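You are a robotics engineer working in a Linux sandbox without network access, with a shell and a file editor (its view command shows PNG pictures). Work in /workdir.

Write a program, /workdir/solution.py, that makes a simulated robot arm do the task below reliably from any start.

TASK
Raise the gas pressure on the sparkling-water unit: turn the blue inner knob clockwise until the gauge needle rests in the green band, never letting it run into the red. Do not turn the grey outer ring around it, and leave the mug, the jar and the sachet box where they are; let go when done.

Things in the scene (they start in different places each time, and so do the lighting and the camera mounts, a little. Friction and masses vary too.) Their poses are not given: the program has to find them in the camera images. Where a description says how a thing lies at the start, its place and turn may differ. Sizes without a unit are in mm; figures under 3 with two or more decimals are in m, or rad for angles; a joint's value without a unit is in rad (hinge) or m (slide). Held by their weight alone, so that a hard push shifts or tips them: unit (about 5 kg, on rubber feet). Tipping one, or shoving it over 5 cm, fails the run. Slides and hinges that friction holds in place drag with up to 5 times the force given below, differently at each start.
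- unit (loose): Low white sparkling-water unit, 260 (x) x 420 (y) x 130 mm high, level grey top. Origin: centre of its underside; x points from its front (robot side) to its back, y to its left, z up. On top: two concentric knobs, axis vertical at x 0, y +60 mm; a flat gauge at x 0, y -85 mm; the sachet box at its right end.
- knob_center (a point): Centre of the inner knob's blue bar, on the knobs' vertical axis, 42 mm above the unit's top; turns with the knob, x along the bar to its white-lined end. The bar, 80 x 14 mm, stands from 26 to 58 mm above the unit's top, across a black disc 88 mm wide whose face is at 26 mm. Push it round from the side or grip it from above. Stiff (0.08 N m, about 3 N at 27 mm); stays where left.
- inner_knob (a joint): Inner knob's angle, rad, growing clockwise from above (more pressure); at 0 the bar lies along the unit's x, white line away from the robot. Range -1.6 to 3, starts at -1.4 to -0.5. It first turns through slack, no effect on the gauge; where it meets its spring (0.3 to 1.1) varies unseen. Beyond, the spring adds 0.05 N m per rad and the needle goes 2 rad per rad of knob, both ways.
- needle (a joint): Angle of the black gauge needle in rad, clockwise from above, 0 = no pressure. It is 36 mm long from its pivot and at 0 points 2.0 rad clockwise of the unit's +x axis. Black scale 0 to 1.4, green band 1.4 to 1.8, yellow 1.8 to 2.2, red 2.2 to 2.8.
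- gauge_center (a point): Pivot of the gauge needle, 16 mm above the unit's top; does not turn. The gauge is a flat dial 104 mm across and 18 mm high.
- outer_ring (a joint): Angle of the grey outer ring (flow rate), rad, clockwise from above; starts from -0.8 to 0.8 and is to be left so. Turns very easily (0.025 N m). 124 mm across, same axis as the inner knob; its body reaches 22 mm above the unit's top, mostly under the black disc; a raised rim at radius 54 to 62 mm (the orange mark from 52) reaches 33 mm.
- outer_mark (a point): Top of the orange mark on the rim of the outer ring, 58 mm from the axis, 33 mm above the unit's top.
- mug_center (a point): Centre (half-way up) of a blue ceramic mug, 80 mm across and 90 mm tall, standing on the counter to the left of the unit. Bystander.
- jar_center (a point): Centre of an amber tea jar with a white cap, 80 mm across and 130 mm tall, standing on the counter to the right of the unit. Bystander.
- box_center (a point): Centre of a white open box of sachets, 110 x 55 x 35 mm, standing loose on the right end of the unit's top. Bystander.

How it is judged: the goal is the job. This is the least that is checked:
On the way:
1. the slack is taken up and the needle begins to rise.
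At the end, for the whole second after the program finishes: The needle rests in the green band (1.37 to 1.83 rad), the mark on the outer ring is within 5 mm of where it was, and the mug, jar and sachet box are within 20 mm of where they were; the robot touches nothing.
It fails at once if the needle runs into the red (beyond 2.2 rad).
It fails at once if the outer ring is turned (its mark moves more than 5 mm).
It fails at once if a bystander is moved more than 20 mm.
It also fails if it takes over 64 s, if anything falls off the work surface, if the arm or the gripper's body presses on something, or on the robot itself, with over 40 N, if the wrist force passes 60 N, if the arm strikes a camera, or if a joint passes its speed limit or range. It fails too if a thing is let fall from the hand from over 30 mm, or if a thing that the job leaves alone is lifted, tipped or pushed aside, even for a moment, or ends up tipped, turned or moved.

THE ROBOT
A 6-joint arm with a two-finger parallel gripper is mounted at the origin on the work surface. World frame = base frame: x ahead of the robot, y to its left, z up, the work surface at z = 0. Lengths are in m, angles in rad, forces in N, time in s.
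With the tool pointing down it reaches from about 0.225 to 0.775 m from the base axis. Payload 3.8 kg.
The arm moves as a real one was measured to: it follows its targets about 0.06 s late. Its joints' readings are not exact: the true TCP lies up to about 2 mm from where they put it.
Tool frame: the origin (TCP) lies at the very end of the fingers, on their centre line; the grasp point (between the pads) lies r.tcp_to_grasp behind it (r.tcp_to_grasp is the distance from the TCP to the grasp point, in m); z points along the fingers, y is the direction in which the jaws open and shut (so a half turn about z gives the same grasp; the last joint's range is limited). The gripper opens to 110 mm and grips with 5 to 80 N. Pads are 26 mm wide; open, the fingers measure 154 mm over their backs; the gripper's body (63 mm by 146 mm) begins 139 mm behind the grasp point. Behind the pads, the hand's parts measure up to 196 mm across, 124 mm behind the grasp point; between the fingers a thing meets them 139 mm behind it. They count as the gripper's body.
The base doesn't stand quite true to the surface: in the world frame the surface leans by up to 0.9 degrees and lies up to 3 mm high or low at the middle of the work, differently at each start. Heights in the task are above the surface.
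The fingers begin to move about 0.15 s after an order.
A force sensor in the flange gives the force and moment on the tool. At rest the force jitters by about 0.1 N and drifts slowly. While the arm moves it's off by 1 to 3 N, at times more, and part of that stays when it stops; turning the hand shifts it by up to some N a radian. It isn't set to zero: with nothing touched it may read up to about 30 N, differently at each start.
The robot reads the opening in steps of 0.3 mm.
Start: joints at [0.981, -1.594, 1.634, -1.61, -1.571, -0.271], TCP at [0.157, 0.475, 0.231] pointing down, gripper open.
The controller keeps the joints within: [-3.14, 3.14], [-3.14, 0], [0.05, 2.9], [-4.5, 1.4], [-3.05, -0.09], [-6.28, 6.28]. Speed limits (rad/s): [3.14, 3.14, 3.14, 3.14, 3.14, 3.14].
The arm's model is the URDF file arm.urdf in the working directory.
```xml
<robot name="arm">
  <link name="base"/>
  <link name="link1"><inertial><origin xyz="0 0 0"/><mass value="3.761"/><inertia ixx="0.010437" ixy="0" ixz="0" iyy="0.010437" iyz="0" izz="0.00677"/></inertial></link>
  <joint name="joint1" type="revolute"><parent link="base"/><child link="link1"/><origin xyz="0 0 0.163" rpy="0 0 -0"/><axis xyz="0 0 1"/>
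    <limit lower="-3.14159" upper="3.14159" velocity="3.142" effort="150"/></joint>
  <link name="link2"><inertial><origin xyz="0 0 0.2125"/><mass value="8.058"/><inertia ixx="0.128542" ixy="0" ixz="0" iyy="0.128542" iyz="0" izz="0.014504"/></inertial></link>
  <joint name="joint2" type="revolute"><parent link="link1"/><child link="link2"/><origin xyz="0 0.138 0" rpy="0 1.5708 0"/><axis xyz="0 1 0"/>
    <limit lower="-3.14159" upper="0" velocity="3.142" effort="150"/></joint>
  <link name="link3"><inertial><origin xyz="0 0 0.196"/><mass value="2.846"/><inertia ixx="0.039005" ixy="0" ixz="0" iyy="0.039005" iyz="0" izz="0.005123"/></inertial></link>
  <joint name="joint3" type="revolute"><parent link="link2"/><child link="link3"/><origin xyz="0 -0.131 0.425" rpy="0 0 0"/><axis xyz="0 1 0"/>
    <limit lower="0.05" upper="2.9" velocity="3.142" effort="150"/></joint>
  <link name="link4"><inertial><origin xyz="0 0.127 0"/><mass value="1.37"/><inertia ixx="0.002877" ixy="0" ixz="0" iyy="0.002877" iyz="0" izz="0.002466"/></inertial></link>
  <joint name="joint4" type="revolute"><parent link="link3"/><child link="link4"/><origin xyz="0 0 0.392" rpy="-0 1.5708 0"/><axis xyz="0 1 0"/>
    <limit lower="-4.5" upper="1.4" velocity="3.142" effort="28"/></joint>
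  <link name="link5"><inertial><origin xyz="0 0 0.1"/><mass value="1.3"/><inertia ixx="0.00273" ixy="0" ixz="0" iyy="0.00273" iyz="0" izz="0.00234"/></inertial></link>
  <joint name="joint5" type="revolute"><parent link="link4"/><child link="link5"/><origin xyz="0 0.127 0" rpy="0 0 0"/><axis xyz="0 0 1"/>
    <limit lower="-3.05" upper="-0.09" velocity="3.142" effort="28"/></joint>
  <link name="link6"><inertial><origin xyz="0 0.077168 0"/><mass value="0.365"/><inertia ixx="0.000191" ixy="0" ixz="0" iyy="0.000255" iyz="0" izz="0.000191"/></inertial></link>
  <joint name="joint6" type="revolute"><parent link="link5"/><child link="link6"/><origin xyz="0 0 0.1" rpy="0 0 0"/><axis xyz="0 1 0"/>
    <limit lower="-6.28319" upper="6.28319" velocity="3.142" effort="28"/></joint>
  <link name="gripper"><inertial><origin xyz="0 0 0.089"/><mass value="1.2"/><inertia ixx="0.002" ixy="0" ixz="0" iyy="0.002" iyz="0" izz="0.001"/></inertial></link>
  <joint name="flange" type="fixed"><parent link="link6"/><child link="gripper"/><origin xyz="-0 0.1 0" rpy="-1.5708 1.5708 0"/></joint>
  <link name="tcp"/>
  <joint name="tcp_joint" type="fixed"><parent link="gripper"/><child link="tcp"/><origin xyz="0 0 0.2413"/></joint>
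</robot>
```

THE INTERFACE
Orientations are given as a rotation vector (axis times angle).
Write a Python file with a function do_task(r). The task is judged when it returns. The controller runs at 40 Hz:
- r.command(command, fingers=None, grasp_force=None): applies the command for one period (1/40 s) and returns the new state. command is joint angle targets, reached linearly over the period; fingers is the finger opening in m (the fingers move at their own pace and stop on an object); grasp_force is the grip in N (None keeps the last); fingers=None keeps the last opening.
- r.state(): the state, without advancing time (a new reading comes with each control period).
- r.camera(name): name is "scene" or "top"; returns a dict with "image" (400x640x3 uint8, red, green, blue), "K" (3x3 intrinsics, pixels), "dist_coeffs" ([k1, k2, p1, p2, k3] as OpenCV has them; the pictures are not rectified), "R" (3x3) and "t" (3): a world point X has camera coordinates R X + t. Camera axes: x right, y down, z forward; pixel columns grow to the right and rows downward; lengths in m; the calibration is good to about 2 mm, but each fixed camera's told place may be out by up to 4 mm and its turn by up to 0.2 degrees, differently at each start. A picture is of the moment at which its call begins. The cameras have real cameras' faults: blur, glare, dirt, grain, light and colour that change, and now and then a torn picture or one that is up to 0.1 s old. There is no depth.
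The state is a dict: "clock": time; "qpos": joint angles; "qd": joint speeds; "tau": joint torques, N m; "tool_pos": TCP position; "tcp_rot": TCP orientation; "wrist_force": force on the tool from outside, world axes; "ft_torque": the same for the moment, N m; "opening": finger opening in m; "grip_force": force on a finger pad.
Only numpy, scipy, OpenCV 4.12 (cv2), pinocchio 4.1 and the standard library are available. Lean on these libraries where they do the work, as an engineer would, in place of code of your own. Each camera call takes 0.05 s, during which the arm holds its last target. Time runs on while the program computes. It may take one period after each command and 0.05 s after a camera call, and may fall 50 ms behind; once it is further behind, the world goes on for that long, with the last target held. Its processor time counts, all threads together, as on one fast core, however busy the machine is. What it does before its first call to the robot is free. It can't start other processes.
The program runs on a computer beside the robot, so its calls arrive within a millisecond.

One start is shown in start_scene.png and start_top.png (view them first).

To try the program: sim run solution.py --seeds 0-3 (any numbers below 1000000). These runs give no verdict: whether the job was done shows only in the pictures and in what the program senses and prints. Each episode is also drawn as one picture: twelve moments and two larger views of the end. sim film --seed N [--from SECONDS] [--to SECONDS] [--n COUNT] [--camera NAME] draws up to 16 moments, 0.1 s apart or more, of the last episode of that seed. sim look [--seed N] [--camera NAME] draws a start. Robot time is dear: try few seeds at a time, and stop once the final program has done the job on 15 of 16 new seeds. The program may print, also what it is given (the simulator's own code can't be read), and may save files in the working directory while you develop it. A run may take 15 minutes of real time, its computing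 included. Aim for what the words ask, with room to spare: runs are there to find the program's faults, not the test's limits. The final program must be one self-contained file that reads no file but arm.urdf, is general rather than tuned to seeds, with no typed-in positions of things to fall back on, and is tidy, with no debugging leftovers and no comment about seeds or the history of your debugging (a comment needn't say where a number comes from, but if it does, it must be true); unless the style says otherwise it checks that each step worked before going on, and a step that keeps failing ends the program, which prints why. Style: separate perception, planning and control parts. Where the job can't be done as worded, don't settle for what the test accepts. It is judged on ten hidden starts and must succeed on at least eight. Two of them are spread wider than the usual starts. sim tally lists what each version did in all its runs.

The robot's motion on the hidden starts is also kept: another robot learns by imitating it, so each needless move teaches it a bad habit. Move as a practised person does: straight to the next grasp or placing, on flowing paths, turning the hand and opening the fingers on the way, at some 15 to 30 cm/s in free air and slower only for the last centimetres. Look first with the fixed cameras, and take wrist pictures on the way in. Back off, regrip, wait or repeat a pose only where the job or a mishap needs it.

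View /workdir/start_scene.png

View /workdir/start_top.png

```bash
cd /workdir; ls -la; sim --help; cat arm.urdf | head -50; nproc; python -c "import matplotlib"
```

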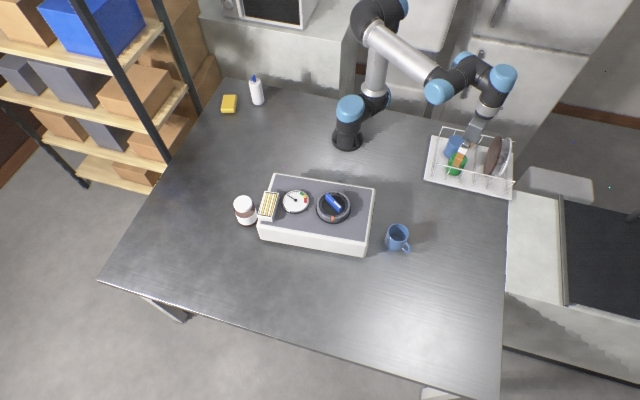

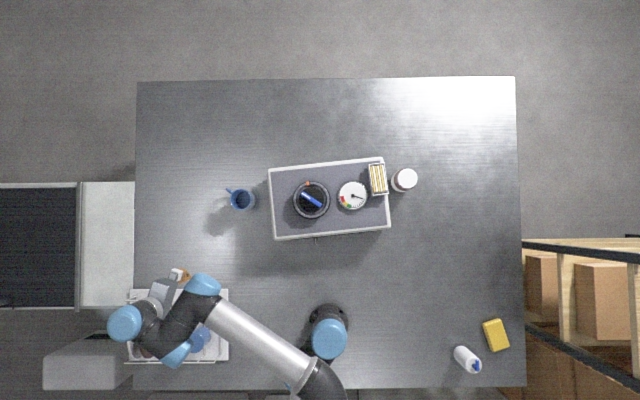

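```text
total 708
drwxr-xr-x  3 agent agent   4096 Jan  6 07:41 .
drwxr-xr-x 23 root  root    4096 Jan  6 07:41 ..
-rw-r--r--  1 agent agent   2853 Jan  1  1970 arm.urdf
drwxr-xr-x  2 agent agent   4096 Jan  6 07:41 pics
-rw-r--r--  1 agent agent 327292 Jan  1  1970 start_scene.png
-rw-r--r--  1 agent agent 380174 Jan  1  1970 start_top.png
usage: sim [-h] {run,look,film,tally} ...

positional arguments:
  {run,look,film,tally}

options:
  -h, --help            show this help message and exit
<robot name="arm">
  <link name="base"/>
  <link name="link1"><inertial><origin xyz="0 0 0"/><mass value="3.761"/><inertia ixx="0.010437" ixy="0" ixz="0" iyy="0.010437" iyz="0" izz="0.00677"/></inertial></link>
  <joint name="joint1" type="revolute"><parent link="base"/><child link="link1"/><origin xyz="0 0 0.163" rpy="0 0 -0"/><axis xyz="0 0 1"/>
    <limit lower="-3.14159" upper="3.14159" velocity="3.142" effort="150"/></joint>
  <link name="link2"><inertial><origin xyz="0 0 0.2125"/><mass value="8.058"/><inertia ixx="0.128542" ixy="0" ixz="0" iyy="0.128542" iyz="0" izz="0.014504"/></inertial></link>
  <joint name="joint2" type="revolute"><parent link="link1"/><child link="link2"/><origin xyz="0 0.138 0" rpy="0 1.5708 0"/><axis xyz="0 1 0"/>
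    <limit lower="-3.14159" upper="0" velocity="3.142" effort="150"/></joint>
  <link name="link3"><inertial><origin xyz="0 0 0.196"/><mass value="2.846"/><inertia ixx="0.039005" ixy="0" ixz="0" iyy="0.039005" iyz="0" izz="0.005123"/></inertial></link>
  <joint name="joint3" type="revolute"><parent link="link2"/><child link="link3"/><origin xyz="0 -0.131 0.425" rpy="0 0 0"/><axis xyz="0 1 0"/>
    <limit lower="0.05" upper="2.9" velocity="3.142" effort="150"/></joint>
  <link name="link4"><inertial><origin xyz="0 0.127 0"/><mass value="1.37"/><inertia ixx="0.002877" ixy="0" ixz="0" iyy="0.002877" iyz="0" izz="0.002466"/></inertial></link>
  <joint name="joint4" type="revolute"><parent link="link3"/><child link="link4"/><origin xyz="0 0 0.392" rpy="-0 1.5708 0"/><axis xyz="0 1 0"/>
    <limit lower="-4.5" upper="1.4" velocity="3.142" effort="28"/></joint>
  <link name="link5"><inertial><origin xyz="0 0 0.1"/><mass value="1.3"/><inertia ixx="0.00273" ixy="0" ixz="0" iyy="0.00273" iyz="0" izz="0.00234"/></inertial></link>
  <joint name="joint5" type="revolute"><parent link="link4"/><child link="link5"/><origin xyz="0 0.127 0" rpy="0 0 0"/><axis xyz="0 0 1"/>
    <limit lower="-3.05" upper="-0.09" velocity="3.142" effort="28"/></joint>
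  <link name="link6"><inertial><origin xyz="0 0.077168 0"/><mass value="0.365"/><inertia ixx="0.000191" ixy="0" ixz="0" iyy="0.000255" iyz="0" izz="0.000191"/></inertial></link>
  <joint name="joint6" type="revolute"><parent link="link5"/><child link="link6"/><origin xyz="0 0 0.1" rpy="0 0 0"/><axis xyz="0 1 0"/>
    <limit lower="-6.28319" upper="6.28319" velocity="3.142" effort="28"/></joint>
  <link name="gripper"><inertial><origin xyz="0 0 0.089"/><mass value="1.2"/><inertia ixx="0.002" ixy="0" ixz="0" iyy="0.002" iyz="0" izz="0.001"/></inertial></link>
  <joint name="flange" type="fixed"><parent link="link6"/><child link="gripper"/><origin xyz="-0 0.1 0" rpy="-1.5708 1.5708 0"/></joint>
  <link name="tcp"/>
  <joint name="tcp_joint" type="fixed"><parent link="gripper"/><child link="tcp"/><origin xyz="0 0 0.2413"/></joint>
</robot>4
Traceback (most recent call last):
  File "<string>", line 1, in <module>
    import matplotlib
ModuleNotFoundError: No module named 'matplotlib'
```

```bash
cd /workdir; for c in run look film tally; do sim $c --help; done; ls pics; python -c "
import cv2
a=cv2.imread('start_top.png')[140:260,250:430];b=cv2.imread('start_scene.png')[155:275,220:400]
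import numpy as np
cv2.imwrite('z.png',cv2.resize(np.vstack([a,b]),None,fx=6,fy=6,interpolation=cv2.INTER_CUBIC))"
```

View /workdir/z.png

```text
usage: sim run [-h] [--seeds SEEDS] [--film] program

positional arguments:
  program

options:
  -h, --help     show this help message and exit
  --seeds SEEDS
  --film
usage: sim look [-h] [--seed SEED] [--camera CAMERA]

options:
  -h, --help       show this help message and exit
  --seed SEED
  --camera CAMERA
usage: sim film [-h] [--seed SEED] [--from START] [--to STOP] [--n N]
                [--camera CAMERA]

options:
  -h, --help       show this help message and exit
  --seed SEED
  --from START
  --to STOP
  --n N
  --camera CAMERA
usage: sim tally [-h] [program]

positional arguments:
  program

options:
  -h, --help  show this help message and exit
```

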